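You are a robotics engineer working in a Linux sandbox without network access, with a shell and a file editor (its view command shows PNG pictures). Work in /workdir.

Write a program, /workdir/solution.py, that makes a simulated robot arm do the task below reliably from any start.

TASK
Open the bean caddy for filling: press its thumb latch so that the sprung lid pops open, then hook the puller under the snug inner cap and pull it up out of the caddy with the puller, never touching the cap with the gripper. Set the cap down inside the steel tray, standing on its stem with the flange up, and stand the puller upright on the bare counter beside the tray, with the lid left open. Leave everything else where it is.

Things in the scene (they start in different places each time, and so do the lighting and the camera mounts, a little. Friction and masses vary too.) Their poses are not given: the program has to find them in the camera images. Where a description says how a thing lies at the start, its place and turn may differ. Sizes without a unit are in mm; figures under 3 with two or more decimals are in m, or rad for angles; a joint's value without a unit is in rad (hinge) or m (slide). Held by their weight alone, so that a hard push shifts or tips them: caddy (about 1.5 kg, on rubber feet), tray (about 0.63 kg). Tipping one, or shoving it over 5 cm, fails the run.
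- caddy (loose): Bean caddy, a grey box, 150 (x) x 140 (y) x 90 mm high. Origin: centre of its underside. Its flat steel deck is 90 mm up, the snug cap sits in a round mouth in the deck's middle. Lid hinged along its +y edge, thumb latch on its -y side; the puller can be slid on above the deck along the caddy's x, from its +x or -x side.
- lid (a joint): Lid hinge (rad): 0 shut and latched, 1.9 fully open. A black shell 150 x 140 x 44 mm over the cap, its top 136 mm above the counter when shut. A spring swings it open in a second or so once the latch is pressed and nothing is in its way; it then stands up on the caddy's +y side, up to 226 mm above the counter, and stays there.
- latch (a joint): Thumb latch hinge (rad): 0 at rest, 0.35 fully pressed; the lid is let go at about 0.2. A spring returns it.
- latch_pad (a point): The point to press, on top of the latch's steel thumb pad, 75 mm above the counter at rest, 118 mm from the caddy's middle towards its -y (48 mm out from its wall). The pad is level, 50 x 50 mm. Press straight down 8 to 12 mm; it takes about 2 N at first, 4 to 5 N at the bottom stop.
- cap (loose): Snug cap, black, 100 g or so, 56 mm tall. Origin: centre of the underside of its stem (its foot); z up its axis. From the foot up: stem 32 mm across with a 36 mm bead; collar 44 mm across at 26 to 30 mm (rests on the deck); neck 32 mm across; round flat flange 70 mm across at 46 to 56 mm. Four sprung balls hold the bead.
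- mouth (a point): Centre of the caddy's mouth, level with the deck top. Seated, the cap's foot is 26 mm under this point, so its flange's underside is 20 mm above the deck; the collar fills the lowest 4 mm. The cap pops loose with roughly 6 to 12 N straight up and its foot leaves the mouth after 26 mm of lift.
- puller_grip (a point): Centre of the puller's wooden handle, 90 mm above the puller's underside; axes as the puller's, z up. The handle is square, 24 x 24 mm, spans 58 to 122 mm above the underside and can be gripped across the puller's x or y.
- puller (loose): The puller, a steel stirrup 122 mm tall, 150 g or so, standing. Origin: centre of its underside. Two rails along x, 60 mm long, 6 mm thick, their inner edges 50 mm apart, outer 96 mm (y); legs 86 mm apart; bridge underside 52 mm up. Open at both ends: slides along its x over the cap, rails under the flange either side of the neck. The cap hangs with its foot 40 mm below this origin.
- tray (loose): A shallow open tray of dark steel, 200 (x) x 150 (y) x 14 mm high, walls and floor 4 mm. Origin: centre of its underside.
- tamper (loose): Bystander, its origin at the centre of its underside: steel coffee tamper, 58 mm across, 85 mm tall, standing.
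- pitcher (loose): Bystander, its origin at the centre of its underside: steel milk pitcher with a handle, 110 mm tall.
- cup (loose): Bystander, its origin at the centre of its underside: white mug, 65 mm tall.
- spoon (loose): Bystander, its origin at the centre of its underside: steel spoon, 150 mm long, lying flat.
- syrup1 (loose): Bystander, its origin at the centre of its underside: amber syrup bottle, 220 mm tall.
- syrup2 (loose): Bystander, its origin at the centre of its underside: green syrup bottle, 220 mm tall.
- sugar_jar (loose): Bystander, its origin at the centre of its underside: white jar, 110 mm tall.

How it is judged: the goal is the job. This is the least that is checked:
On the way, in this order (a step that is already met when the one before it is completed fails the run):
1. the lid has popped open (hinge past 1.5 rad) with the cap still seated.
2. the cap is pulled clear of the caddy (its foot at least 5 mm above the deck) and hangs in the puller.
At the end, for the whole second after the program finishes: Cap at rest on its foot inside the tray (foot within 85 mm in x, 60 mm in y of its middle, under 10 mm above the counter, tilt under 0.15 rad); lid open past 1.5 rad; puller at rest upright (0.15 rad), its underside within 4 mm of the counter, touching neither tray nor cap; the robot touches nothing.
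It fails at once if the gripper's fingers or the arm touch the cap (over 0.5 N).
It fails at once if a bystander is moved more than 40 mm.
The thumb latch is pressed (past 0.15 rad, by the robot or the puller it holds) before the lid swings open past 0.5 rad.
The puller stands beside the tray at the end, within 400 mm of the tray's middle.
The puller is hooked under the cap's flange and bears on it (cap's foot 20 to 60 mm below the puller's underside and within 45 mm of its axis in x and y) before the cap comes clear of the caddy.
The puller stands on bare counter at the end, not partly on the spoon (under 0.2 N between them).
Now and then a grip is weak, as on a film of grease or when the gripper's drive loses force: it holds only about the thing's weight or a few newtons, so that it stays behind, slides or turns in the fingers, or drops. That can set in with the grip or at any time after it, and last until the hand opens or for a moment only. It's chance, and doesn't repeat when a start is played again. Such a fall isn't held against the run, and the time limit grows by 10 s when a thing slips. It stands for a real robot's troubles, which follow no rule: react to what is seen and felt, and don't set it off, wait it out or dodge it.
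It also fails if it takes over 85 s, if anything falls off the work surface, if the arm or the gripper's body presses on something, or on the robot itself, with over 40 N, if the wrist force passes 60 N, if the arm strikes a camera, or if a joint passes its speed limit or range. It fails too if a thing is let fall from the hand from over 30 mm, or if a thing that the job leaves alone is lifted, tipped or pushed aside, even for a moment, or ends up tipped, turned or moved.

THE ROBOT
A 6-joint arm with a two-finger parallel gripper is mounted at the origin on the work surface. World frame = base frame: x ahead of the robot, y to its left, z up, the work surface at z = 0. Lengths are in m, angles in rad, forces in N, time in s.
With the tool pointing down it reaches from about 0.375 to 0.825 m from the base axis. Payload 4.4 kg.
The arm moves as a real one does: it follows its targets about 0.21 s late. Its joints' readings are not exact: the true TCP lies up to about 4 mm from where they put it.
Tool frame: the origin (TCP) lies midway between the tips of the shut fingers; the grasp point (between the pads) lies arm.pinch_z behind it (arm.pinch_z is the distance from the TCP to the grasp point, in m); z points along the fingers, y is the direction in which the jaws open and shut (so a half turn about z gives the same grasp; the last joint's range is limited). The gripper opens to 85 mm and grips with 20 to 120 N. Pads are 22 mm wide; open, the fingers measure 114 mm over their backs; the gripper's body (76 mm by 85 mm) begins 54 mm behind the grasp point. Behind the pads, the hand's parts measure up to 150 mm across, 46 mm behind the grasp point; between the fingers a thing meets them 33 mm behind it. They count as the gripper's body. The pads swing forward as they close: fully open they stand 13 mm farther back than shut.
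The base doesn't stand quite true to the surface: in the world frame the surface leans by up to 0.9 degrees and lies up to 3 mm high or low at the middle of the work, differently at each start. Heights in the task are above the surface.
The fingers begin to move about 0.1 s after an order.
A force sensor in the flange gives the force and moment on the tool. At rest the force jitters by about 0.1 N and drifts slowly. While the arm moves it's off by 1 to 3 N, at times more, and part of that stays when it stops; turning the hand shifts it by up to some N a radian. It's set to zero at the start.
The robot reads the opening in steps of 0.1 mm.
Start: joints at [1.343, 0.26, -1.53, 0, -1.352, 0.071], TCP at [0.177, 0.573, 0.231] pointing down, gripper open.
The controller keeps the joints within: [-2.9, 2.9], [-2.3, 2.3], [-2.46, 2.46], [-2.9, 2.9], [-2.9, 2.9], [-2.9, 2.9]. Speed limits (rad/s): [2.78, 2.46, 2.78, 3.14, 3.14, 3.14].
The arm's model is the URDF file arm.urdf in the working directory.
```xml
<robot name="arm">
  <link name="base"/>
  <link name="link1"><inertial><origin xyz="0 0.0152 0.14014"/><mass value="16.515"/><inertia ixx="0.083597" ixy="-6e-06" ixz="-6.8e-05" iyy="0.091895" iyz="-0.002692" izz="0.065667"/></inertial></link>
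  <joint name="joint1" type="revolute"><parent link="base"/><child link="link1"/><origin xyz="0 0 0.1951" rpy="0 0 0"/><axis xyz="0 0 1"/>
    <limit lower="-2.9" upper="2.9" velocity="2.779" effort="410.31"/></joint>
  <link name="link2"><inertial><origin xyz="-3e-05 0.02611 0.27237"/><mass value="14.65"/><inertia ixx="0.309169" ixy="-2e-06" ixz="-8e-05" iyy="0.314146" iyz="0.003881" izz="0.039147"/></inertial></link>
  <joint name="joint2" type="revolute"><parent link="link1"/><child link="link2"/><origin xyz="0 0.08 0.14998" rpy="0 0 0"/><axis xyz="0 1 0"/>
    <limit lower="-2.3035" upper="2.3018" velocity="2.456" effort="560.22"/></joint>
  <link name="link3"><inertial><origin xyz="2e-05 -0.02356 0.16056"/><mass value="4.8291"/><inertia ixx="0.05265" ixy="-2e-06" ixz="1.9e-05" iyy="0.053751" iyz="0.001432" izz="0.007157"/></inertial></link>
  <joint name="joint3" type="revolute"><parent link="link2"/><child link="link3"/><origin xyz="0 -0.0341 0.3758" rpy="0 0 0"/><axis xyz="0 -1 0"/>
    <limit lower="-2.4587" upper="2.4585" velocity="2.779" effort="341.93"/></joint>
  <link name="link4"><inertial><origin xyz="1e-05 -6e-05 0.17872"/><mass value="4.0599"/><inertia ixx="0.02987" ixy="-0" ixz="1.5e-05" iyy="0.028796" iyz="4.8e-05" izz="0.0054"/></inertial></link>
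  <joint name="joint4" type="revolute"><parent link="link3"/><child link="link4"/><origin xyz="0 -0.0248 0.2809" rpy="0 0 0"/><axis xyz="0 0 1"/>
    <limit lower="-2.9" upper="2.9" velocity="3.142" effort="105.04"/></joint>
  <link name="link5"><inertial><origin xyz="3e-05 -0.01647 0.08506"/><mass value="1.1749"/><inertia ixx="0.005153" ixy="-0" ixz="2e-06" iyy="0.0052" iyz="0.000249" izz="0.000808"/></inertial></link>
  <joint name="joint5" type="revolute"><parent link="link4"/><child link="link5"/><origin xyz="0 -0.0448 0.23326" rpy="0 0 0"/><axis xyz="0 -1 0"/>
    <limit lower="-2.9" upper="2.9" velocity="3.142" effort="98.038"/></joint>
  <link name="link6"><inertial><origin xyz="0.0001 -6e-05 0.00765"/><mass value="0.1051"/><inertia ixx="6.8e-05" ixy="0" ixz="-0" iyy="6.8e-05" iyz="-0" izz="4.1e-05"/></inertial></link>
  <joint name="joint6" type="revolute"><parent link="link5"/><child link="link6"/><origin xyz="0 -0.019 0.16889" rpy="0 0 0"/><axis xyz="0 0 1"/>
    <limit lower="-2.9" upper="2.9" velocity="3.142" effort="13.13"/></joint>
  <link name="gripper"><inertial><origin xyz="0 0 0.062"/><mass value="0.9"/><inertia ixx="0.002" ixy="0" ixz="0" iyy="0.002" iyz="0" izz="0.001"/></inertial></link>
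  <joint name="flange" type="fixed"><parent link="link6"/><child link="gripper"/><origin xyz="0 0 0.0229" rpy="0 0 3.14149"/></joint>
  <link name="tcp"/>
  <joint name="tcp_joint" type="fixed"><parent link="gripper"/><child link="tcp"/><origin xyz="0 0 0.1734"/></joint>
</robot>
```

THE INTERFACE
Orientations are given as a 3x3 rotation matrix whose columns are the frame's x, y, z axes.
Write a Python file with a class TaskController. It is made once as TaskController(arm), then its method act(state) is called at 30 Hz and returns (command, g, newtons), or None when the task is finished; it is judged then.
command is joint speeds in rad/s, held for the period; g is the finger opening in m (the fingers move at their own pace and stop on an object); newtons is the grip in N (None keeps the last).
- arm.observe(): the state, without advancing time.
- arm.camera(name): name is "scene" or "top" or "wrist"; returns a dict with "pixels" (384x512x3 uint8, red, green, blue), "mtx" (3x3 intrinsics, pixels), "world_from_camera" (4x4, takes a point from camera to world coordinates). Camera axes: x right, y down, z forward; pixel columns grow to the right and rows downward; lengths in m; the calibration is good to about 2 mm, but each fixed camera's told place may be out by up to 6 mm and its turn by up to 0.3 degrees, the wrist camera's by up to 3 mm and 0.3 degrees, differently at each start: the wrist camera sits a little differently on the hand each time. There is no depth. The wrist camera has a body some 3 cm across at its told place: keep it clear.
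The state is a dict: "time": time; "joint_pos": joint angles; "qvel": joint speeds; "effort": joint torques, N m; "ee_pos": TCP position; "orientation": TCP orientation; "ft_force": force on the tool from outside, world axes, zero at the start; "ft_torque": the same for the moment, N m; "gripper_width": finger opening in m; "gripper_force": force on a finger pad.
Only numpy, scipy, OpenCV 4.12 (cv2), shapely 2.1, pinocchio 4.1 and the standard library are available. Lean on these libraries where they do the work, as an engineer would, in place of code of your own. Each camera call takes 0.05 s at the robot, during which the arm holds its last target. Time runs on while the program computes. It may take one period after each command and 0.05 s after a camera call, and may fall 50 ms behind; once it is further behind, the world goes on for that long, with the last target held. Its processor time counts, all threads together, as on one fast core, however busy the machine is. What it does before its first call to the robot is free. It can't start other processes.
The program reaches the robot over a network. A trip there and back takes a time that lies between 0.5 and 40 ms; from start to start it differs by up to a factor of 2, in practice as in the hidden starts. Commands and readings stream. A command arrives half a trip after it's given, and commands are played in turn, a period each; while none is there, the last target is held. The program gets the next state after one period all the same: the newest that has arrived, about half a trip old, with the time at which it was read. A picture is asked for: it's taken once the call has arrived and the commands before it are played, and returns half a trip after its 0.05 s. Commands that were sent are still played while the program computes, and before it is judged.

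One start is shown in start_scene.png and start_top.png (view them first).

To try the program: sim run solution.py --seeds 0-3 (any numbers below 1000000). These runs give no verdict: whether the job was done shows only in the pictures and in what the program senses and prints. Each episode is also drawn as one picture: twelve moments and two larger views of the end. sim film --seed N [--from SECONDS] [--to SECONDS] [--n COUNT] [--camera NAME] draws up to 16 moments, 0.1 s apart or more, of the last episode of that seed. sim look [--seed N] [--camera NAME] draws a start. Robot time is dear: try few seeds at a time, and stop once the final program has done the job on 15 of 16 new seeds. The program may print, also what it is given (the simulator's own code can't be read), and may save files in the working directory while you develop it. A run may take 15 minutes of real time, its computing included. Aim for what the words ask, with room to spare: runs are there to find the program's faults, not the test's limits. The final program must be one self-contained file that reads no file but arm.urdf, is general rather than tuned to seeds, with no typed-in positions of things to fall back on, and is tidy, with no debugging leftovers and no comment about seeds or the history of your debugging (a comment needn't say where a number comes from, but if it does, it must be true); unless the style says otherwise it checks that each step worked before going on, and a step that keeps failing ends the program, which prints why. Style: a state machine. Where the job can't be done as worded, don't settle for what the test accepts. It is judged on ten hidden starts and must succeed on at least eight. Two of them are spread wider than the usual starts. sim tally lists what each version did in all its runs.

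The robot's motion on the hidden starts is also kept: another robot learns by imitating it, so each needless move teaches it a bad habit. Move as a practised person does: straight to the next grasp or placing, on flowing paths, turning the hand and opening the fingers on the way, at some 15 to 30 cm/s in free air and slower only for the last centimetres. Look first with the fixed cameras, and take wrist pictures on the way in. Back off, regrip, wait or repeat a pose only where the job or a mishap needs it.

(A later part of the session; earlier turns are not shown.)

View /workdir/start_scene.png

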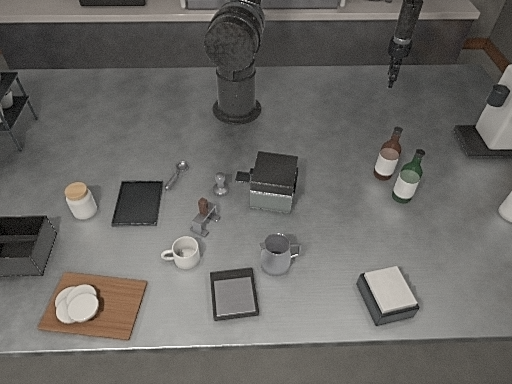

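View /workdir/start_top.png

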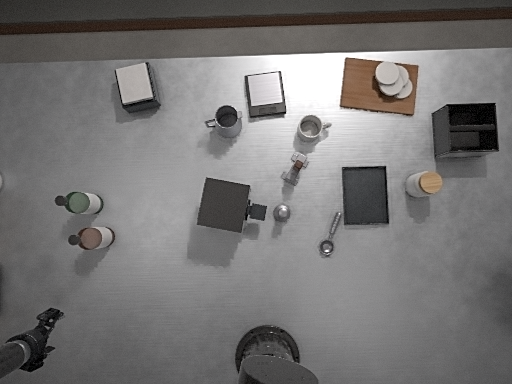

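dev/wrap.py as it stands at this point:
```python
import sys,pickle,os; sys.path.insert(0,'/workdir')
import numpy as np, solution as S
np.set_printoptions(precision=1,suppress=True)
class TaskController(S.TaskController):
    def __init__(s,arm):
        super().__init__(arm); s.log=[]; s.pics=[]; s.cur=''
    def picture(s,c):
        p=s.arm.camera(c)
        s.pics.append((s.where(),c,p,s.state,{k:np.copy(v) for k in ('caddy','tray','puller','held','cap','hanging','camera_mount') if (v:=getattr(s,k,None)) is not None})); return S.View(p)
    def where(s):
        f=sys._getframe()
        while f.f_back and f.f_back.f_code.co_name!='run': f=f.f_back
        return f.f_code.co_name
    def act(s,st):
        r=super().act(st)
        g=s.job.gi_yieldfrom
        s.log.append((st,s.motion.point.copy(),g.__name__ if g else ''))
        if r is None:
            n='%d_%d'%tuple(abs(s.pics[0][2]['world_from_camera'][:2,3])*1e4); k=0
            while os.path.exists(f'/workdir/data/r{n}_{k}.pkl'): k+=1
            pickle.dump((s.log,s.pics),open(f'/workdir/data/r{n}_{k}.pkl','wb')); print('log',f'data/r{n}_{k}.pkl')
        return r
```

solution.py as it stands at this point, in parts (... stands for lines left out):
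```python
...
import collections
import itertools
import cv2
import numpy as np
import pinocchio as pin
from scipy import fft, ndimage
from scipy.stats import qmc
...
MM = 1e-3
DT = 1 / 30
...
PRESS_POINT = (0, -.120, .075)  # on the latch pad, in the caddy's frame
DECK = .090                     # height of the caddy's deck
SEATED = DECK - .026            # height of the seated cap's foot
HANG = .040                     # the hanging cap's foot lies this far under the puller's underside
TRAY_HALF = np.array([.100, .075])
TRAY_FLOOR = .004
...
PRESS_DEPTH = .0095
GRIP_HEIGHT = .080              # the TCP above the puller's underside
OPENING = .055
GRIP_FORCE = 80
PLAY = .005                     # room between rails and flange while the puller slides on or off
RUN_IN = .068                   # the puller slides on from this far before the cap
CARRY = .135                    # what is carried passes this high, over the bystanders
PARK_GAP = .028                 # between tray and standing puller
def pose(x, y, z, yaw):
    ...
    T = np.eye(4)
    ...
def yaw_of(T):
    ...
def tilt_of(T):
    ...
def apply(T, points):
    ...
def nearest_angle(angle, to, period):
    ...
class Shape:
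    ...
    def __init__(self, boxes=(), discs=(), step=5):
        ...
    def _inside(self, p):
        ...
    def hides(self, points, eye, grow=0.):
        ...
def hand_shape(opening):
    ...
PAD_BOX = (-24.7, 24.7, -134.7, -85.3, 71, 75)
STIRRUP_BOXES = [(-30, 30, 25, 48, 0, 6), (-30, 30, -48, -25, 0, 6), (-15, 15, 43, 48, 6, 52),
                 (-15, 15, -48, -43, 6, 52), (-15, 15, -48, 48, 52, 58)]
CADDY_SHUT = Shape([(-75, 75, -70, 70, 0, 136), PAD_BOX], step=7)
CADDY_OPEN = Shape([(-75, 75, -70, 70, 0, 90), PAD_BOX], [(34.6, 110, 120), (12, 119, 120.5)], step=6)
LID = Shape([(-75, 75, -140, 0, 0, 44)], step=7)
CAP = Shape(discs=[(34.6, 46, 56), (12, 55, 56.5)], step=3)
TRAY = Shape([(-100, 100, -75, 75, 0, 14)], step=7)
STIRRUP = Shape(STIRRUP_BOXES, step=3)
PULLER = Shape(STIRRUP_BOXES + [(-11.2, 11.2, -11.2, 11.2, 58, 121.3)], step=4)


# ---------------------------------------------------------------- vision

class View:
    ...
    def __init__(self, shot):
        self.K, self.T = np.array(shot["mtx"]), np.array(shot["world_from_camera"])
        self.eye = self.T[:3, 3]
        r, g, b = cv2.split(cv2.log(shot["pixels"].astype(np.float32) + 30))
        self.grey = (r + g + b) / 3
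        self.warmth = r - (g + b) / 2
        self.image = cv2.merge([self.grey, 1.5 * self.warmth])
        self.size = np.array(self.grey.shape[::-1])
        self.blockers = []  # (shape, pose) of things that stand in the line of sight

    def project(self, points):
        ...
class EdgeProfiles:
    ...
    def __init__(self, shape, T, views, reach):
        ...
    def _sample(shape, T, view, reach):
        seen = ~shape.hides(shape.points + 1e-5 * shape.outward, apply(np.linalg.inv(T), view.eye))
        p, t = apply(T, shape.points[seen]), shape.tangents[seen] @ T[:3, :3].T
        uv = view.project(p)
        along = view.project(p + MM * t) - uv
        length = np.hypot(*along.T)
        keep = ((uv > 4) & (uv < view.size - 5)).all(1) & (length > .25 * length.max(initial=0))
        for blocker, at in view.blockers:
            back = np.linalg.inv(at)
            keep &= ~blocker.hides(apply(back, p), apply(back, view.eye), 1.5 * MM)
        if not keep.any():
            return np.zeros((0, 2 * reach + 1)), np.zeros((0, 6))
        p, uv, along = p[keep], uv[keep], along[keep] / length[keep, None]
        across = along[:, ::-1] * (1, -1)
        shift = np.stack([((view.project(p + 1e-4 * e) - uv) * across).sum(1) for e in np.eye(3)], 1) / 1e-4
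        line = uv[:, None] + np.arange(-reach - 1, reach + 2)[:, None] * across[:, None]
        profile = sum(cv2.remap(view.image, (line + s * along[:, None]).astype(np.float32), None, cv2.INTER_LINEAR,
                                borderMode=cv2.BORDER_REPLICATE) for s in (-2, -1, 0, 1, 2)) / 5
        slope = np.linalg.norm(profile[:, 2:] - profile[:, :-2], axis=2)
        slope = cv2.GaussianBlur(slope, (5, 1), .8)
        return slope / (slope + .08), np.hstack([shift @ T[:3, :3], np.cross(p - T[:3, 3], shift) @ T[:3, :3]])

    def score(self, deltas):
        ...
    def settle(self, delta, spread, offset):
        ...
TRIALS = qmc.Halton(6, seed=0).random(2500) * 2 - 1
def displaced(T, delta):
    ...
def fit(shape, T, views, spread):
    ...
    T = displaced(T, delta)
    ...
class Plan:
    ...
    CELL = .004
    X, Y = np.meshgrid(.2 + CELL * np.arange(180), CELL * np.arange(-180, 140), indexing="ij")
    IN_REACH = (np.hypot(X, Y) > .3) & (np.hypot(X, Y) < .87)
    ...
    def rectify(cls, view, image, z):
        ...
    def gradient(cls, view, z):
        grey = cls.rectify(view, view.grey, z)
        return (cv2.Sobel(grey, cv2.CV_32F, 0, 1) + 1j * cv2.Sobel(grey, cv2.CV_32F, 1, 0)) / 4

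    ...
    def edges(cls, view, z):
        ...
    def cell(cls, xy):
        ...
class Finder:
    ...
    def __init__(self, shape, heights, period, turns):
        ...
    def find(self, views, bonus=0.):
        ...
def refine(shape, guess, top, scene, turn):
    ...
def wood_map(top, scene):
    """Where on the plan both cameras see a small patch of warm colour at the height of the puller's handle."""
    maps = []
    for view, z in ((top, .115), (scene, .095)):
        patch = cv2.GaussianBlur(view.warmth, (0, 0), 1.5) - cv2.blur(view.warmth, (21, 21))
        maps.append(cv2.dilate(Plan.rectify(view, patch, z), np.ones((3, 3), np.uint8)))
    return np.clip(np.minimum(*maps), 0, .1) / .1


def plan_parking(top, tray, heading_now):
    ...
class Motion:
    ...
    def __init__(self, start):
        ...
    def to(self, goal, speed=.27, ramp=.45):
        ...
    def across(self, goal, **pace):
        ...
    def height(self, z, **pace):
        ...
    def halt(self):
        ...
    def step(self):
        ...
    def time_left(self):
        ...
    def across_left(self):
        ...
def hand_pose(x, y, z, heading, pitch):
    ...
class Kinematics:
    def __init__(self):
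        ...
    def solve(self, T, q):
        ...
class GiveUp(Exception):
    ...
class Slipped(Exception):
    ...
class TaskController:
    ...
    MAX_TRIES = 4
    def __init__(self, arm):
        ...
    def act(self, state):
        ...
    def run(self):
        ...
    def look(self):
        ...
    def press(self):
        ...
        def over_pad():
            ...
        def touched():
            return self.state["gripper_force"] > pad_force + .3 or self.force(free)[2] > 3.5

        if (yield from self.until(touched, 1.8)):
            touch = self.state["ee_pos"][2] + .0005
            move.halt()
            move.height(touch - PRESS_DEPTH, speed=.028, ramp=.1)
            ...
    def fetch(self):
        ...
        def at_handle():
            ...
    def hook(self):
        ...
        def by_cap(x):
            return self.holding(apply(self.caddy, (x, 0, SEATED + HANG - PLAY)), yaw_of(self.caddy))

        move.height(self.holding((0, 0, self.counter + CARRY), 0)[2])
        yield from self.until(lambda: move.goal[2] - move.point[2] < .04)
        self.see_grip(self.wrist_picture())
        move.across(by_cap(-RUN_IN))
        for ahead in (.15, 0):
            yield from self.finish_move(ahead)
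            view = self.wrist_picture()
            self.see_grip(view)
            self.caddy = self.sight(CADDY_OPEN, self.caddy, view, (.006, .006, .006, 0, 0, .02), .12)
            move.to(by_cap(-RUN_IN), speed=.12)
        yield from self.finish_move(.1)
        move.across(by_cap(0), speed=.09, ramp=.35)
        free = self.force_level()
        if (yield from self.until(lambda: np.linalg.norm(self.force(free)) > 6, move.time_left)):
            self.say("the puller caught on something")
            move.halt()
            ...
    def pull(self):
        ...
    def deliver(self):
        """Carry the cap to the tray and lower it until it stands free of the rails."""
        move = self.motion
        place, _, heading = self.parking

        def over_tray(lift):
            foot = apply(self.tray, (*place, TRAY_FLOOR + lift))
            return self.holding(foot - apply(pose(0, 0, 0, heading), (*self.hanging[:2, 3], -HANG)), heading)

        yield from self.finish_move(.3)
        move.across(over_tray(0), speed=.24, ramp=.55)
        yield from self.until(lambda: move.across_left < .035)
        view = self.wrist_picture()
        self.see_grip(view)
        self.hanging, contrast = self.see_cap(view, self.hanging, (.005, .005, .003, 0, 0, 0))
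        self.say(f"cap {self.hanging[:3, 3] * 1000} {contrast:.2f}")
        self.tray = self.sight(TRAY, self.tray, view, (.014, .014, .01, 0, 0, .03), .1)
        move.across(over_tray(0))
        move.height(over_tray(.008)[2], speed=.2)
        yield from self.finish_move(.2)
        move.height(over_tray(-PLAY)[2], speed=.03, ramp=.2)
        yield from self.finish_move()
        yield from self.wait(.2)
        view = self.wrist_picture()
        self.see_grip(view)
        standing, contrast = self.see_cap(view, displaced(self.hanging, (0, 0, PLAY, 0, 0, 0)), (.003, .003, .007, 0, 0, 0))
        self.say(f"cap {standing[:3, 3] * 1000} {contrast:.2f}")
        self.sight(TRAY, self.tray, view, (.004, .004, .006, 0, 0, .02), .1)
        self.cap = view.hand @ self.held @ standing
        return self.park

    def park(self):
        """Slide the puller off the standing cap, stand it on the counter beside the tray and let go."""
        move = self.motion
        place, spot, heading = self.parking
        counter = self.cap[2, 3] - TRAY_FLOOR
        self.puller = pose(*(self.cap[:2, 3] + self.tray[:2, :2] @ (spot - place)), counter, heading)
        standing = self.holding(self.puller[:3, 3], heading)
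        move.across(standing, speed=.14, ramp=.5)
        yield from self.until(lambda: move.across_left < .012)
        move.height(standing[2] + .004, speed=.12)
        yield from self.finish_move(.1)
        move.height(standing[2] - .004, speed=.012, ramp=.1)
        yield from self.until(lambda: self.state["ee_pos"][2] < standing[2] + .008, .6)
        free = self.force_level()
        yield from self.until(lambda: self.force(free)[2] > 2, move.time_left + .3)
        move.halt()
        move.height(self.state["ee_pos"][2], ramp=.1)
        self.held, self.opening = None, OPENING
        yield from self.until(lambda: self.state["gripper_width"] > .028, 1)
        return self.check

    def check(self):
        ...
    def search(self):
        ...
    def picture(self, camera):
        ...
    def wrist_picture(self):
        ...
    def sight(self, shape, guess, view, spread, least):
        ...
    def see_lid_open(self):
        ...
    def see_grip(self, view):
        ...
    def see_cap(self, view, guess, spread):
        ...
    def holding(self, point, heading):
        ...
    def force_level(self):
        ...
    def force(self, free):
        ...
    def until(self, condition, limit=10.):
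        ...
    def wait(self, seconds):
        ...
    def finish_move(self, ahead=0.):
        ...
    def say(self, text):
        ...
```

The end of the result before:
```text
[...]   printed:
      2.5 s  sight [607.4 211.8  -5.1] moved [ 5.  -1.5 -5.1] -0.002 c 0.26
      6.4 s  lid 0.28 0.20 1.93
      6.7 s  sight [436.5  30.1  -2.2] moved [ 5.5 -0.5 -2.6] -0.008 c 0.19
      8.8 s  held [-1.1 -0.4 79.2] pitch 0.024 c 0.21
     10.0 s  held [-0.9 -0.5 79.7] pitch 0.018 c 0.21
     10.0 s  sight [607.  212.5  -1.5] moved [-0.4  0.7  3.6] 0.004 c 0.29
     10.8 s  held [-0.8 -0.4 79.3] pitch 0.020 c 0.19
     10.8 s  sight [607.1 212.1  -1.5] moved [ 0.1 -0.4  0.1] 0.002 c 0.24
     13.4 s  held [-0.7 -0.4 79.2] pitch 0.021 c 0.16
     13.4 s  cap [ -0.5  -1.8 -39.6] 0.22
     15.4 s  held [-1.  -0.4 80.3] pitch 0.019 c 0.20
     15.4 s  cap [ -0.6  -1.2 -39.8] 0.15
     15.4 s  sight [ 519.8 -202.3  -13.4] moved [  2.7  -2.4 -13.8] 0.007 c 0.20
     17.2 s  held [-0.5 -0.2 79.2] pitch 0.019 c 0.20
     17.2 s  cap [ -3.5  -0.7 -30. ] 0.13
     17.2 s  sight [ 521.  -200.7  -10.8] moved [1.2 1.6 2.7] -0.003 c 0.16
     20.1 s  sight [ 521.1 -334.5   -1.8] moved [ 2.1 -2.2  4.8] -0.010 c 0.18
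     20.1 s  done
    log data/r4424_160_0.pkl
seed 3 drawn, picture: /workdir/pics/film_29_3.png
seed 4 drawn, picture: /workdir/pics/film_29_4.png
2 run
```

```bash
cd /workdir; cat > dev/t4.py <<'E'
import sys,pickle,time; sys.path.insert(0,'.')
from solution import *
np.set_printoptions(precision=1,suppress=True,linewidth=200)
def ov(p,items,x=0,y=0,w=512,h=384,s=2,blk=()):
    im=cv2.resize(((p['pixels'][y:y+h,x:x+w,::-1]/255)**.6*255).astype(np.uint8),None,fx=s,fy=s,interpolation=cv2.INTER_CUBIC); v=View(p)
    for shape,T in items:
        seen=~shape.hides(shape.points+1e-5*shape.outward,apply(np.linalg.inv(T),v.eye))
        P=apply(T,shape.points[seen])
        for b,at in blk:
            if b is not shape: P=P[~b.hides(apply(np.linalg.inv(at),P),apply(np.linalg.inv(at),v.eye),.0015)]
        for u in v.project(P): cv2.circle(im,(int(((u[0]-x)+.5)*s),int(((u[1]-y)+.5)*s)),1,(0,255,0),-1)
    return im
if __name__=='__main__':
 log,pics=pickle.load(open(sys.argv[1],'rb')); E=pics[-1][4]; out=[]
 for i,(t,c,p,st,e) in enumerate(pics):
  if t in('pull','deliver'):
    H=p['world_from_camera']@np.linalg.inv(E['camera_mount']); P=H@e['held']; blk=[(hand_shape(.023),H),(PULLER,P),(CAP,P@E['hanging'])]
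    out.append(ov(p,[(TRAY,E['tray']),(STIRRUP,P),(CAP,P@E['hanging'])],blk=blk))
 out.append(ov(pics[-1][2],[(TRAY,E['tray'])]))
 cv2.imwrite('pics/m0.png',np.vstack([np.hstack(out[:2]),np.hstack(out[2:4])]))
E
python3 dev/t4.py data/r4424_160_0.pkl
```

View /workdir/pics/m0.png

View /workdir/pics/film_29_4.png

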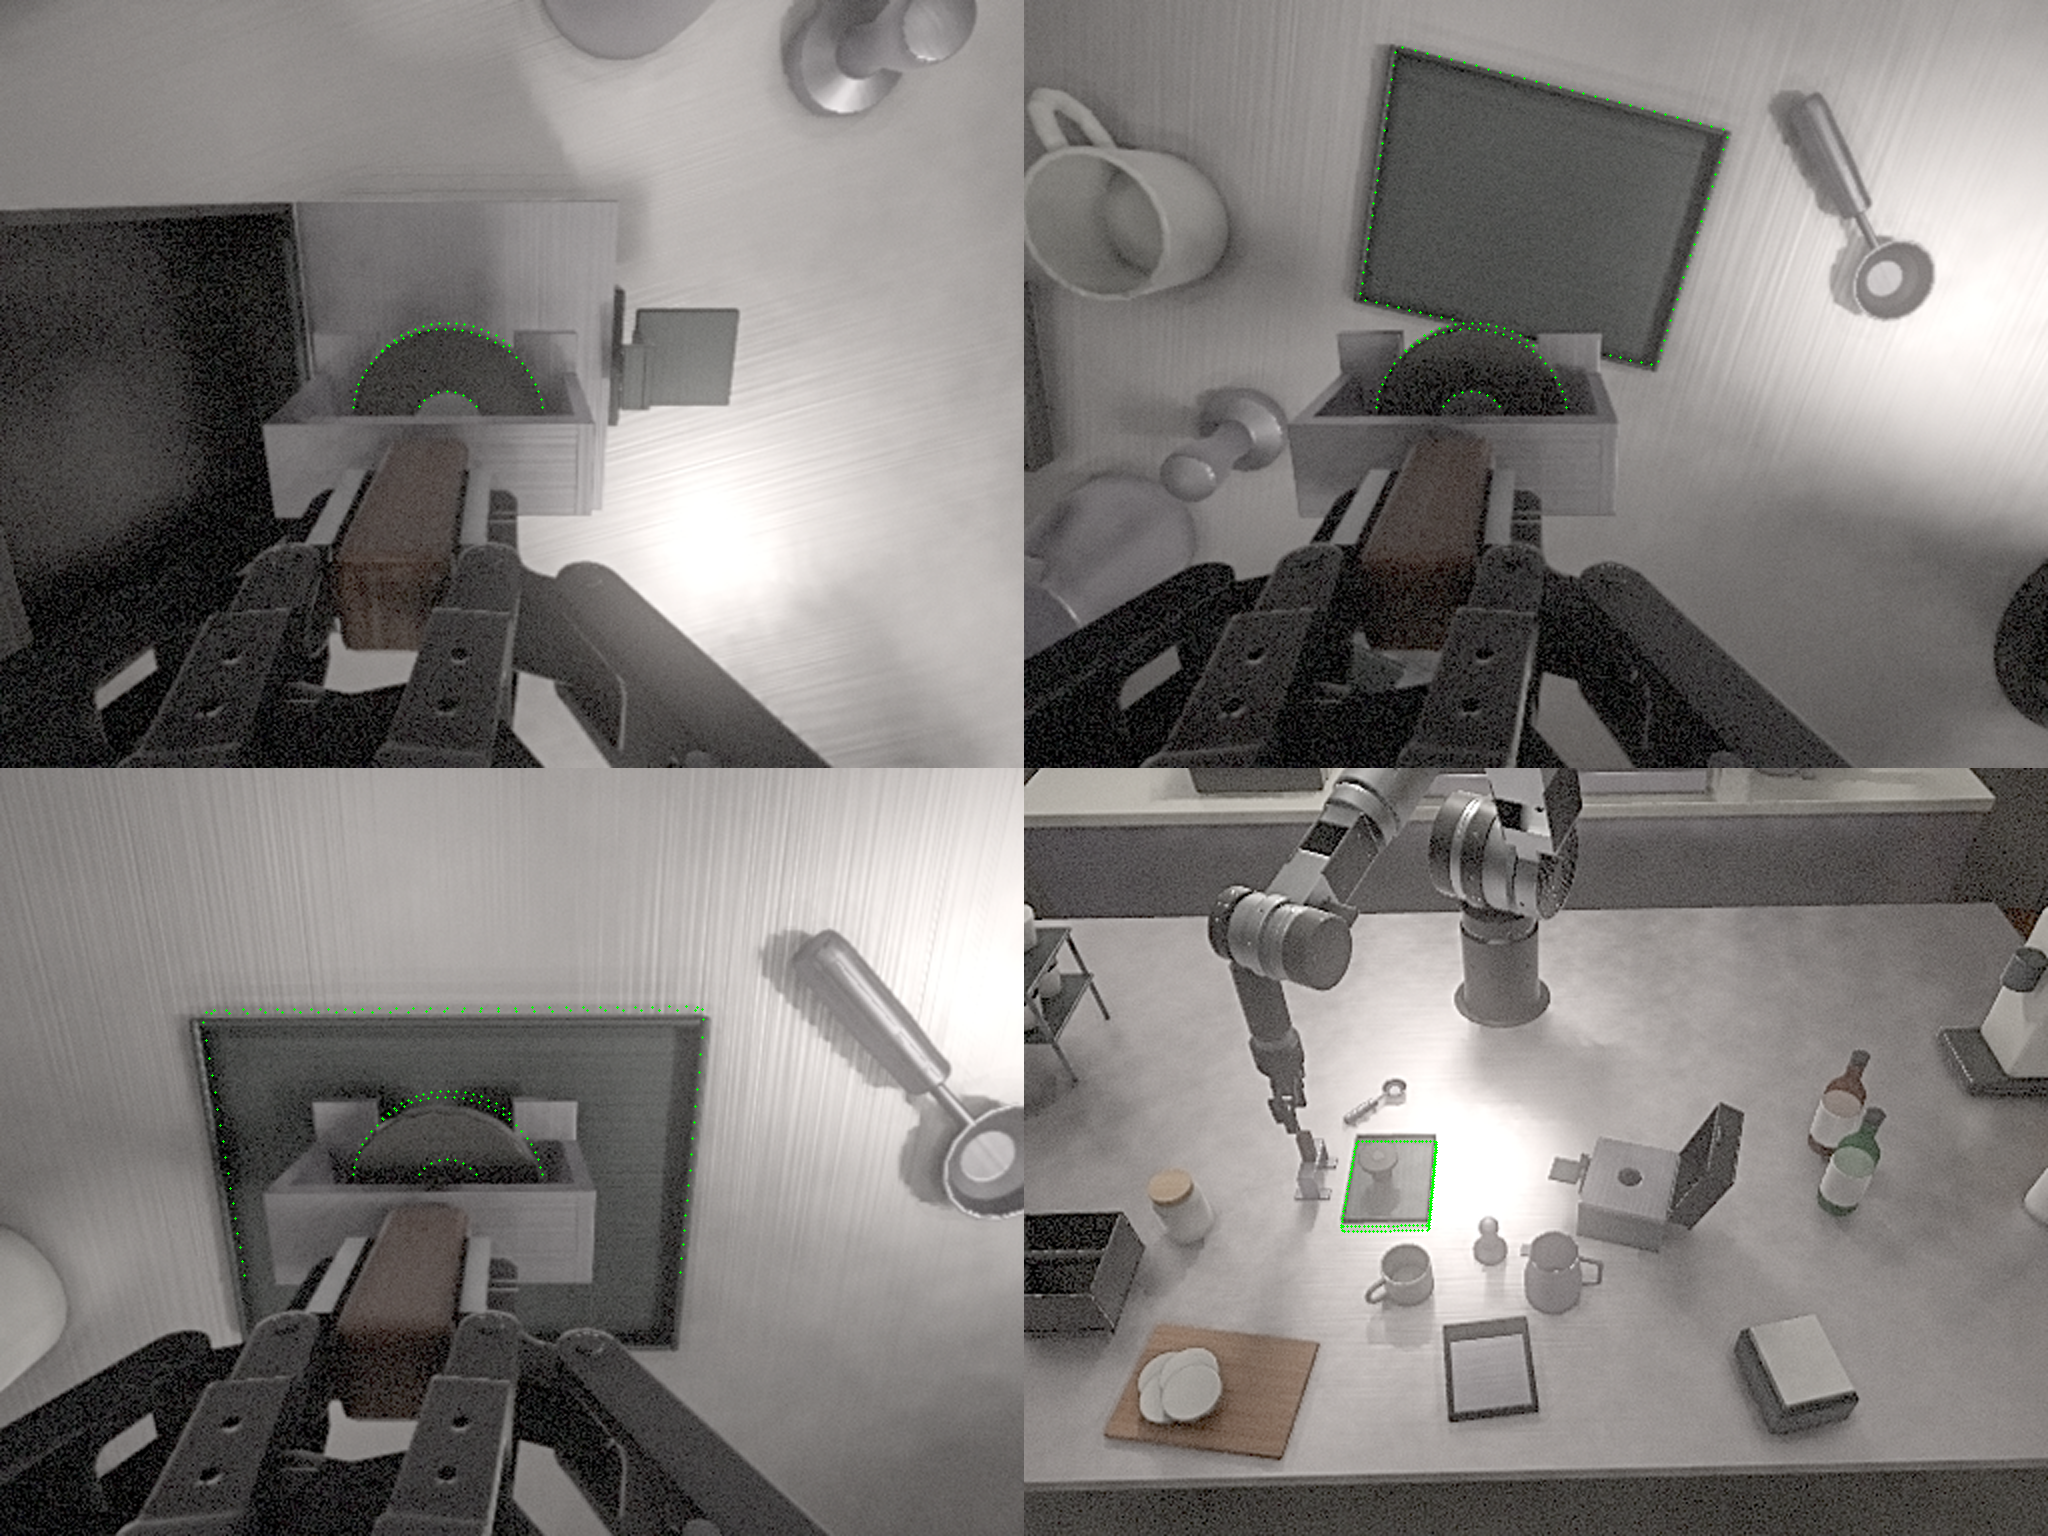

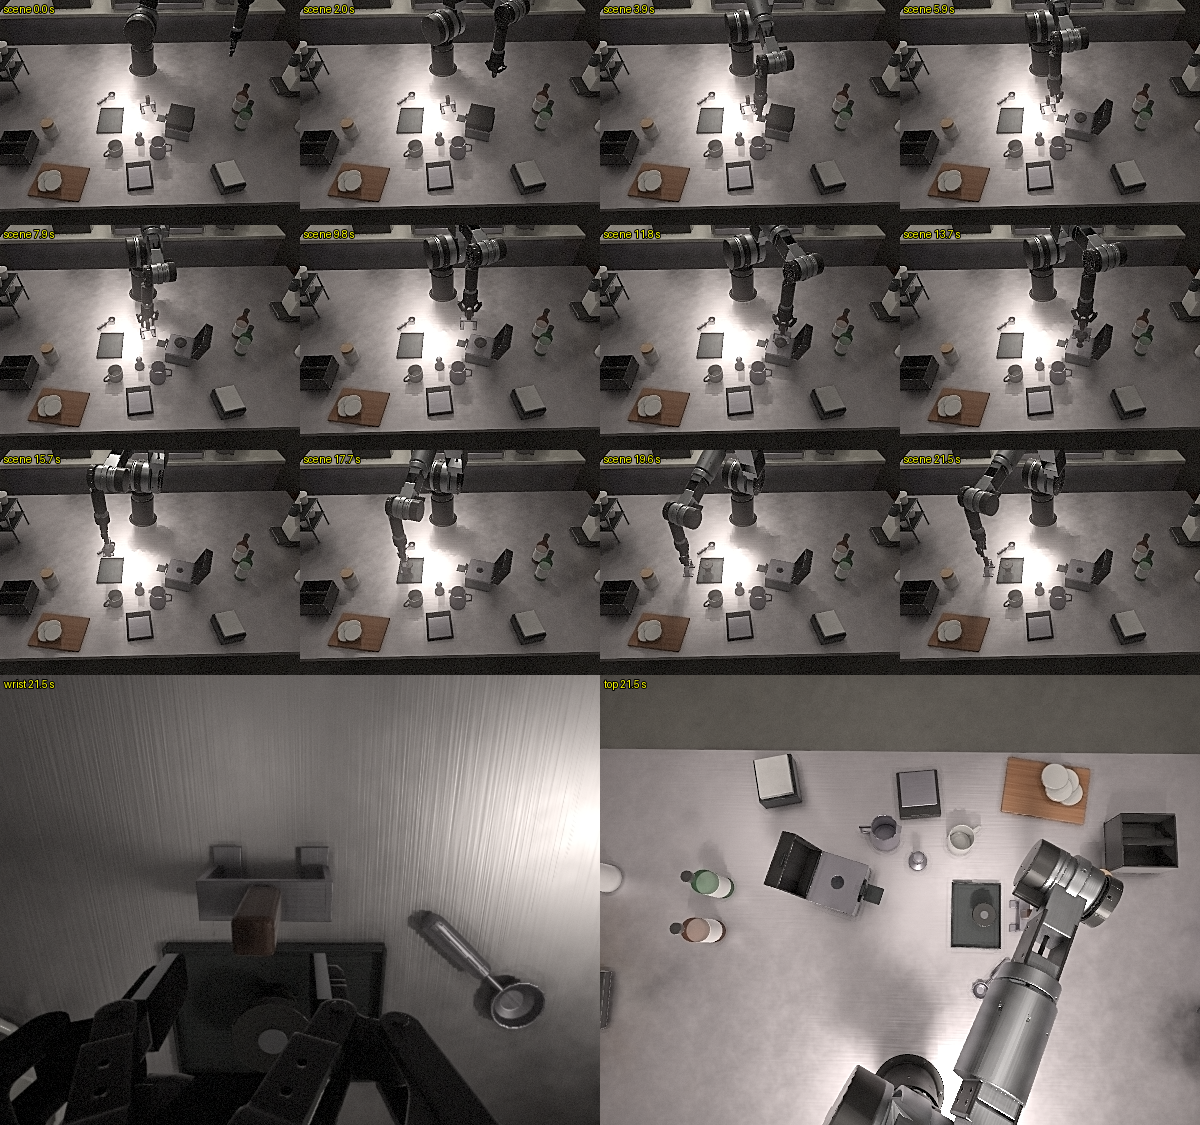

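```bash
cd /workdir; cat > dev/t5.py <<'E'
import sys; sys.path.insert(0,'dev')
from t4 import *
log,pics=pickle.load(open('data/r4424_160_0.pkl','rb')); E=pics[-1][4]
ids=[i for i,p in enumerate(pics) if p[0]=='deliver']
T=E['tray'].copy(); T[2,3]=-.002
log2,p2=pickle.load(open('data/explore.pkl','rb'))
cv2.imwrite('pics/m0.png',np.vstack([np.hstack([ov(pics[ids[0]][2],[(TRAY,T)],150,10,220,190,4),ov(pics[ids[1]][2],[(TRAY,T)],80,110,220,190,4)]),np.hstack([ov(p2[19][2],[],290,30,220,190,4),ov(p2[18][2],[],290,20,220,190,4)])]))
for i in ids:
    v=View(pics[i][2]); g=pics[i][2]['pixels'].mean(2).astype(np.float32)
    for ax,sg in ((0,1),(0,-1),(1,1),(1,-1)):
        r=[]
        for d in range(-10,7):
            P=np.zeros((20,3)); P[:,ax]=sg*(TRAY_HALF[ax]+d/1000); P[:,1-ax]=np.linspace(-.05,.0,20); P[:,2]=.014
            r.append(cv2.remap(g,v.project(apply(T,P))[None].astype(np.float32),None,1).mean())
        print(np.round(r).astype(int))
E
python3 dev/t5.py
```

View /workdir/pics/m0.png

```text
[35 34 31 28 25 22 17 25 45 46 35 37 47 53 59 65 70]
[ 28  28  27  25  26  31  45  63  82 102 115 120 124 125 130 135 140]
[47 51 54 56 57 55 53 52 53 55 54 54 54 53 52 50 48]
[ 37  35  33  31  26  25  37  41  48  78  91  95  99 104 109 110 110]
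[14 12 13  8  4  6  8 28 34 26 31 51 55 59 65 71 75]
[ 28  27  27  25  24  26  38  51  65  84 110 120 119 123 124 135 136]
[23 24 24 23 23 23 25 25 25 23 21 20 20 21 21 20 20]
[ 44  40  38  38  39  32  41  47  37  57  81  98  97 100 111 117 122]
```

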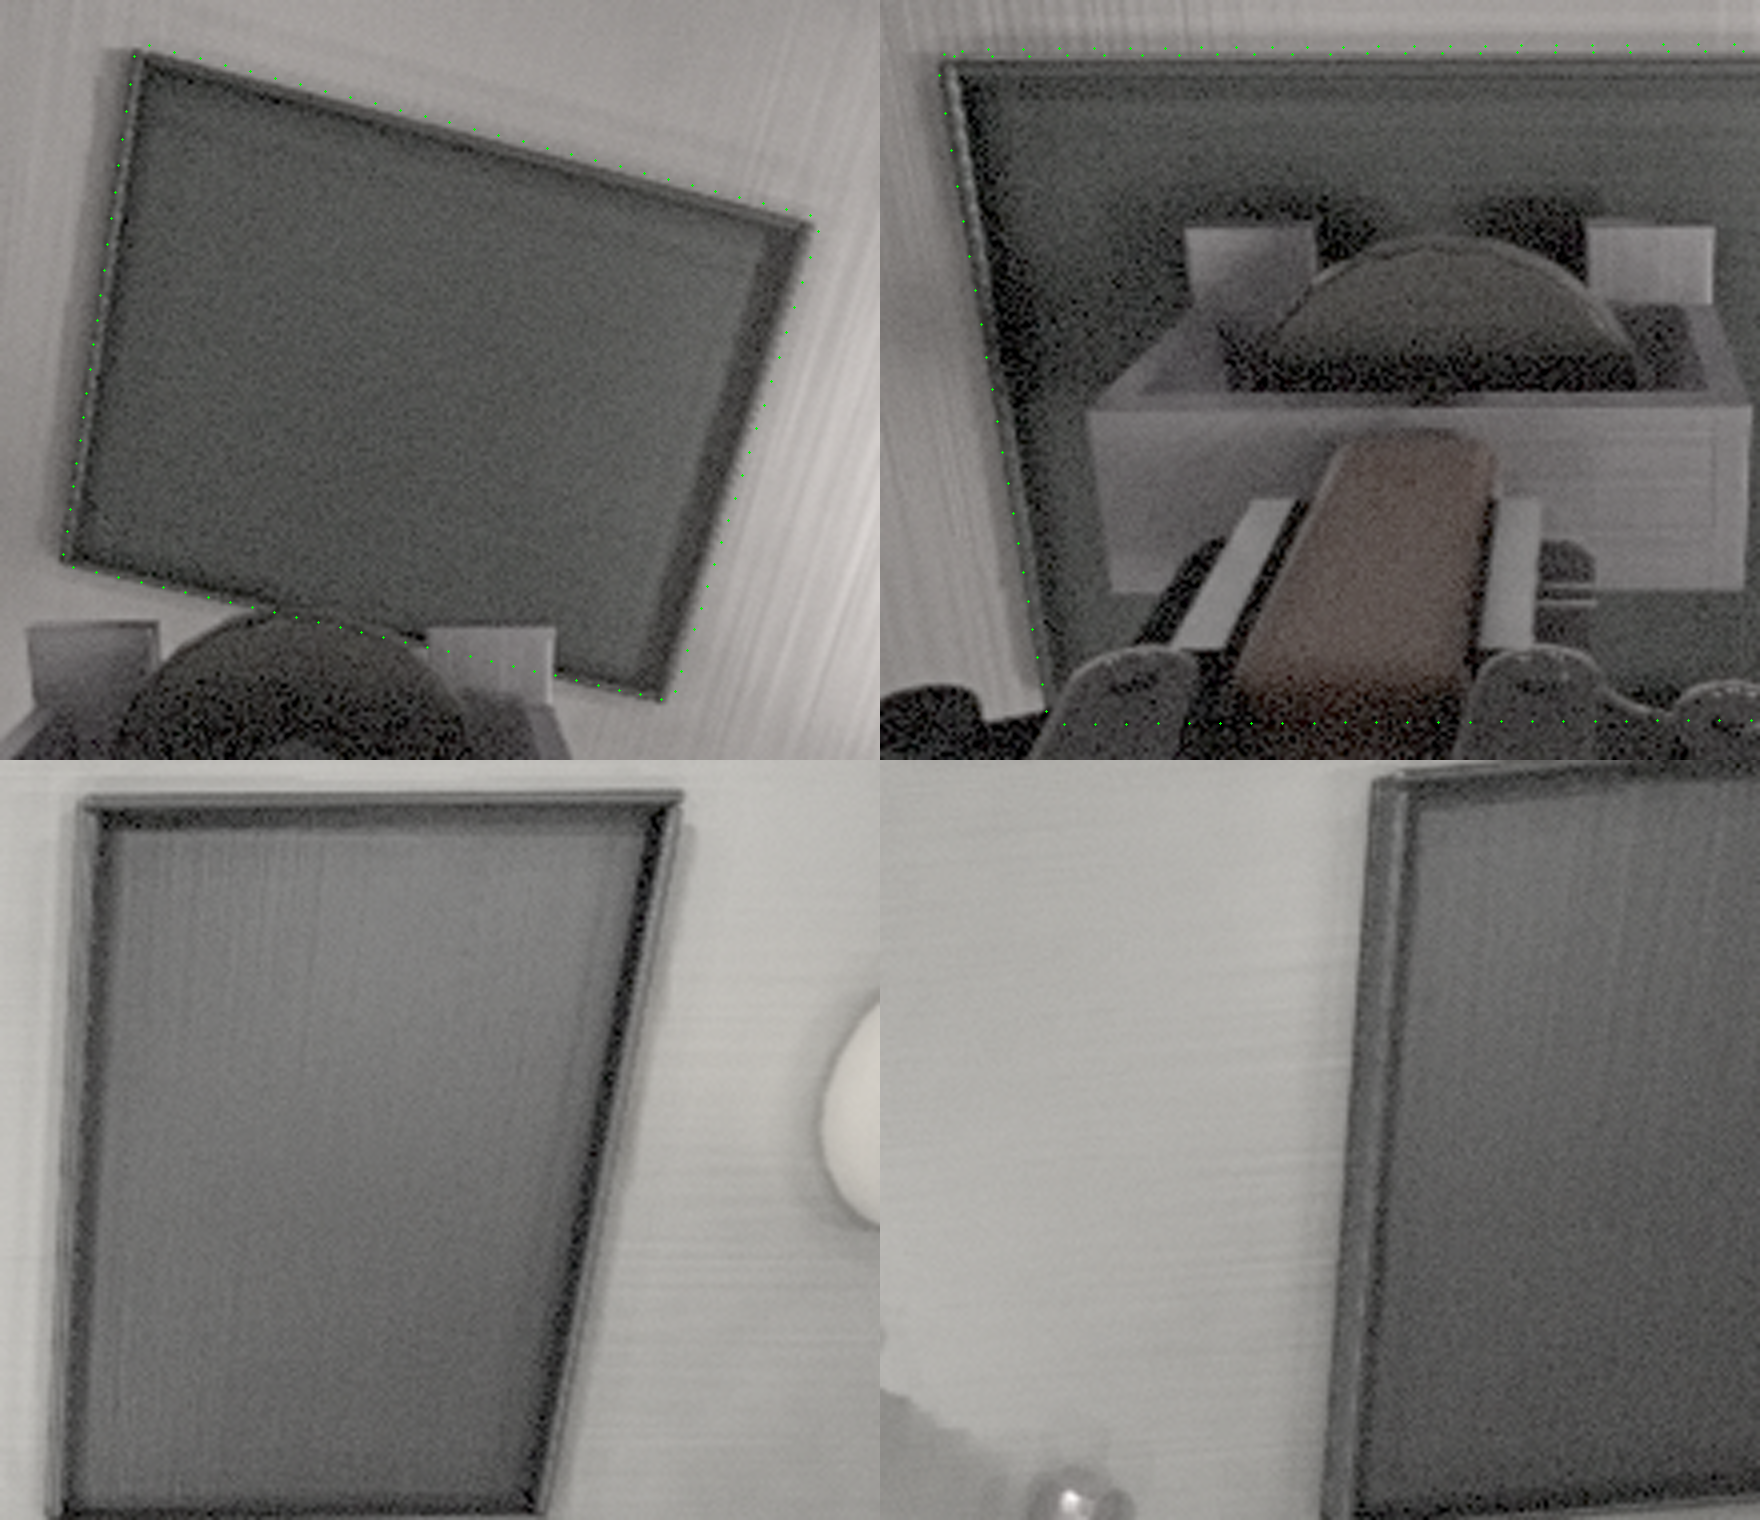

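```bash
cd /workdir; python3 - <<'E'
s=open('solution.py').read()
s=s.replace('''        r, g, b = cv2.split(cv2.log(shot["pixels"].astype(np.float32) + 30))
        self.grey = (r + g + b) / 3
        self.warmth = r - (g + b) / 2
        self.image = cv2.merge([self.grey, 1.5 * self.warmth])
''','''        r, g, b = cv2.split(shot["pixels"].astype(np.float32) + 30)
        self.grey, self.warmth = (r + g + b) / 3, r - (g + b) / 2
        self.image = cv2.merge([self.grey, 1.5 * self.warmth])
''')
s=s.replace("slope = cv2.GaussianBlur(slope, (5, 1), .8)","slope = cv2.GaussianBlur(slope, (5, 1), .6) / profile[..., 0].mean(1, keepdims=True)")
s=s.replace("grey = cls.rectify(view, view.grey, z)","grey = cv2.log(cls.rectify(view, view.grey, z))")
s=s.replace("patch = cv2.GaussianBlur(view.warmth, (0, 0), 1.5) - cv2.blur(view.warmth, (21, 21))","hue = view.warmth / view.grey\n        patch = cv2.GaussianBlur(hue, (0, 0), 1.5) - cv2.blur(hue, (21, 21))")
s=s.replace("STIRRUP = Shape","""TRAY_WALLS = Shape([(-100, -96, -75, 75, 0, 14), (96, 100, -75, 75, 0, 14), (-96, 96, -75, -71, 0, 14),
                    (-96, 96, 71, 75, 0, 14), (-96, 96, -71, 71, 0, 4)], step=9)
STIRRUP = Shape""")
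s=s.replace("self.sight(TRAY,","self.sight(TRAY_WALLS,").replace("(.014, .014, .01, 0, 0, .03), .1)","(.014, .014, .006, 0, 0, .03), .07)")
s=s.replace("over_tray(.008)[2], speed=.2)","over_tray(.012)[2], speed=.2)").replace("over_tray(-PLAY)[2], speed=.03","over_tray(-PLAY)[2], speed=.018")
s=s.replace("standing[2] + .004, speed=.12","standing[2] + .009, speed=.12").replace("standing[2] - .004, speed=.012","standing[2] - .008, speed=.012").replace("< standing[2] + .008, .6","< standing[2] + .011, .6")
s=s.replace('''        move.halt()
        move.height(self.state["ee_pos"][2], ramp=.1)''','''        self.say(f"counter touch {(self.state['ee_pos'][2] - self.held[2, 3]) * 1000:.1f} expected {counter * 1000:.1f}")
        move.halt()
        move.height(self.state["ee_pos"][2], ramp=.1)''')
open('solution.py','w').write(s)
E
cat > dev/t5.py <<'E'
import sys; sys.path.insert(0,'dev')
from t4 import *
log,pics=pickle.load(open('data/r4424_160_0.pkl','rb')); E=pics[-1][4]
for t,c,p,st,e in pics:
  if t=='deliver':
    v=View(p);H=p['world_from_camera']@np.linalg.inv(E['camera_mount']); P=H@e['held']; v.blockers=[(hand_shape(.023),H),(PULLER,P),(CAP,P@E['hanging'])]
    T=E['tray'].copy(); T[2,3]=0
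    for S in (TRAY,TRAY_WALLS): X,c=fit(S,T,[v],(.014,.014,.008,0,0,.03)); print(X[:3,3]*1000,c)
log2,p2=pickle.load(open('data/explore.pkl','rb'))
for i in (18,19):
    for S in (TRAY,TRAY_WALLS): X,c=fit(S,pose(.555,-.356,0,0),[View(p2[i][2])],(.014,.014,.008,0,0,.03)); print(X[:3,3]*1000,c)
E
python3 dev/t5.py; sim run dev/wrap.py --seeds 0-3
```

```text
[ 522.2 -201.    -2.6] 0.219553
[ 520.7 -203.9    6.9] 0.10822618
[ 519.2 -201.1   -7.4] 0.18521363
[ 519.6 -206.8    7. ] 0.11916849
[ 551.5 -355.8   -7.9] 0.17879945
[ 551.5 -352.8    0.6] 0.11119175
[ 551.7 -354.7   -8.1] 0.12547272
[ 553.4 -351.     4.6] 0.10601461
seed 0: ran (2.53 s, 0.38 s of it while the program computed)
  peaks (forces smoothed over 0.04 s; joint_speed as a share of its limit): {'wrist_N': 0.14, 'joint_speed': 0.01}
  printed:
      0.0 s  unsure of the scene: caddy 0.32, tray 0.30, puller 0.16, room beside the tray: False
      0.3 s  unsure of the scene: caddy 0.32, tray 0.30, puller 0.16, room beside the tray: False
      0.6 s  unsure of the scene: caddy 0.33, tray 0.29, puller 0.16, room beside the tray: False
      0.8 s  unsure of the scene: caddy 0.25, tray 0.30, puller 0.16, room beside the tray: False
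      1.1 s  giving up: the step 'look' keeps failing
    log data/r4482_50_0.pkl
seed 1: stopped at 20.92 s: the force at the wrist passed 60 N (20.92 s, 0.1 s of it while the program computed)
  peaks (forces smoothed over 0.04 s; joint_speed as a share of its limit): {'wrist_N': 65.82, 'joint_speed': 0.58}
  printed:
      2.8 s  sight [643.5 211.8  -6.6] moved [ 1.9 -3.6 -6.6] -0.002 c 0.28
      6.4 s  lid 0.32 0.13 1.57
      6.7 s  sight [530.4 -99.8  -1.1] moved [-2.5 -6.   3.8] -0.004 c 0.16
      8.8 s  held [-1.8 -2.5 81.2] pitch 0.016 c 0.23
     10.2 s  held [-2.  -2.8 81.9] pitch 0.015 c 0.25
     10.2 s  sight [640.7 211.   -4.2] moved [-2.8 -0.8  2.4] 0.002 c 0.28
     10.9 s  held [-2.2 -2.7 81.5] pitch 0.022 c 0.20
     10.9 s  sight [640.8 210.9  -3.8] moved [ 0.1 -0.1  0.4] 0.001 c 0.25
     13.5 s  held [-2.  -2.8 81.2] pitch 0.021 c 0.18
     13.5 s  cap [ -0.2  -1.7 -37.9] 0.25
     15.8 s  held [-2.1 -2.7 82. ] pitch 0.018 c 0.20
     15.8 s  cap [ -1.   -1.  -38.9] 0.25
     15.8 s  sight [ 609.  -286.2   -3.5] moved [ 2.6 -7.7  1.4] -0.003 c 0.11
     17.9 s  held [-2.  -2.7 81.3] pitch 0.022 c 0.20
     17.9 s  cap [ -1.1  -0.8 -37.6] 0.19
     17.9 s  sight [ 608.8 -284.7    1.9] moved [-0.2  1.5  5.4] -0.003 c 0.12
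     20.9 s  counter touch -0.3 expected -4.4
seed 2: ran (23.46 s, 0.08 s of it while the program computed)
  peaks (forces smoothed over 0.04 s; joint_speed as a share of its limit): {'wrist_N': 30.98, 'joint_speed': 0.57}
  printed:
      2.8 s  sight [593.2 143.2  -5.2] moved [-6.1 -4.1 -5.2] -0.018 c 0.28
      6.1 s  lid 0.34 0.15 1.40
      6.5 s  sight [ 554.5 -136.7   -4.6] moved [-8.6 -3.7 -2.2] -0.041 c 0.20
      8.5 s  held [-1.7 -0.2 81.2] pitch 0.012 c 0.24
     10.0 s  held [-2.2 -0.3 81. ] pitch 0.023 c 0.25
     10.0 s  sight [591.7 143.1  -2.5] moved [-1.5 -0.1  2.6] 0.009 c 0.26
     10.7 s  held [-1.8 -0.2 81. ] pitch 0.017 c 0.21
     10.7 s  sight [591.6 142.5  -2.8] moved [-0.1 -0.7 -0.3] 0.001 c 0.26
     13.3 s  held [-1.6 -0.3 80.9] pitch 0.017 c 0.19
     13.3 s  cap [  0.6  -0.7 -35.5] 0.17
     15.9 s  held [-1.8 -0.2 81.3] pitch 0.016 c 0.19
     15.9 s  cap [ -0.8  -0.4 -38.6] 0.25
     15.9 s  sight [ 526.1 -445.7   -2.7] moved [-8.6 -6.3 -0.3] -0.003 c 0.12
     18.1 s  held [-1.5 -0.4 81. ] pitch 0.010 c 0.21
     18.1 s  cap [ -1.2  -0.4 -40.7] 0.19
     18.1 s  sight [ 525.8 -446.5   -4.9] moved [-0.3 -0.8 -2.2] -0.003 c 0.10
     21.1 s  counter touch -8.0 expected -7.2
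     22.1 s  sight [ 370.9 -420.8  -10.6] moved [ 0.9 -1.6 -3.4] -0.008 c 0.18
     22.1 s  done
    log data/r4385_298_0.pkl
seed 3: ran (23.97 s, 0.11 s of it while the program computed)
  peaks (forces smoothed over 0.04 s; joint_speed as a share of its limit): {'wrist_N': 40.56, 'joint_speed': 0.52}
  printed:
      2.6 s  sight [624.5 252.3  -2.9] moved [-1.   1.7 -2.9] -0.006 c 0.35
      6.2 s  lid 0.29 0.12 1.47
      6.5 s  sight [512.4 -93.3  -3.2] moved [-3.4  3.6 -0.6] 0.003 c 0.19
      8.6 s  held [-1.  -0.7 81.7] pitch 0.001 c 0.23
     10.2 s  held [-1.3 -0.6 81.7] pitch 0.010 c 0.22
     10.2 s  sight [624.4 252.4  -2.5] moved [-0.1  0.   0.4] 0.004 c 0.29
     11.0 s  held [-1.  -0.7 81.5] pitch 0.009 c 0.23
     11.0 s  sight [624.4 252.1  -2.4] moved [ 0.  -0.2  0. ] 0.001 c 0.28
     13.5 s  held [-1.1 -0.8 81.9] pitch 0.008 c 0.20
     13.5 s  cap [ -2.6   1.  -45.9] 0.26
     16.3 s  held [-0.9 -0.5 81.5] pitch -0.001 c 0.20
     16.3 s  cap [ -2.4   1.  -45.2] 0.26
     16.3 s  sight [ 555.6 -351.5    3. ] moved [-1.2  4.9  5.6] -0.002 c 0.11
     18.5 s  held [-0.7 -0.7 81.5] pitch -0.002 c 0.20
     18.5 s  cap [ -2.3   0.7 -44.1] 0.23
     18.5 s  sight [ 555.3 -354.3   -2.9] moved [-0.3 -2.9 -5.9] -0.004 c 0.09
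     21.6 s  counter touch -6.4 expected -5.3
     22.6 s  sight [ 386.5 -318.    -8.7] moved [ 0.2 -0.6 -3.4] -0.003 c 0.16
     22.6 s  done
    log data/r4363_206_0.pkl
seed 0 drawn, picture: /workdir/pics/film_33_0.png
seed 1 drawn, picture: /workdir/pics/film_33_1.png
seed 2 drawn, picture: /workdir/pics/film_33_2.png
seed 3 drawn, picture: /workdir/pics/film_33_3.png
4 run
```

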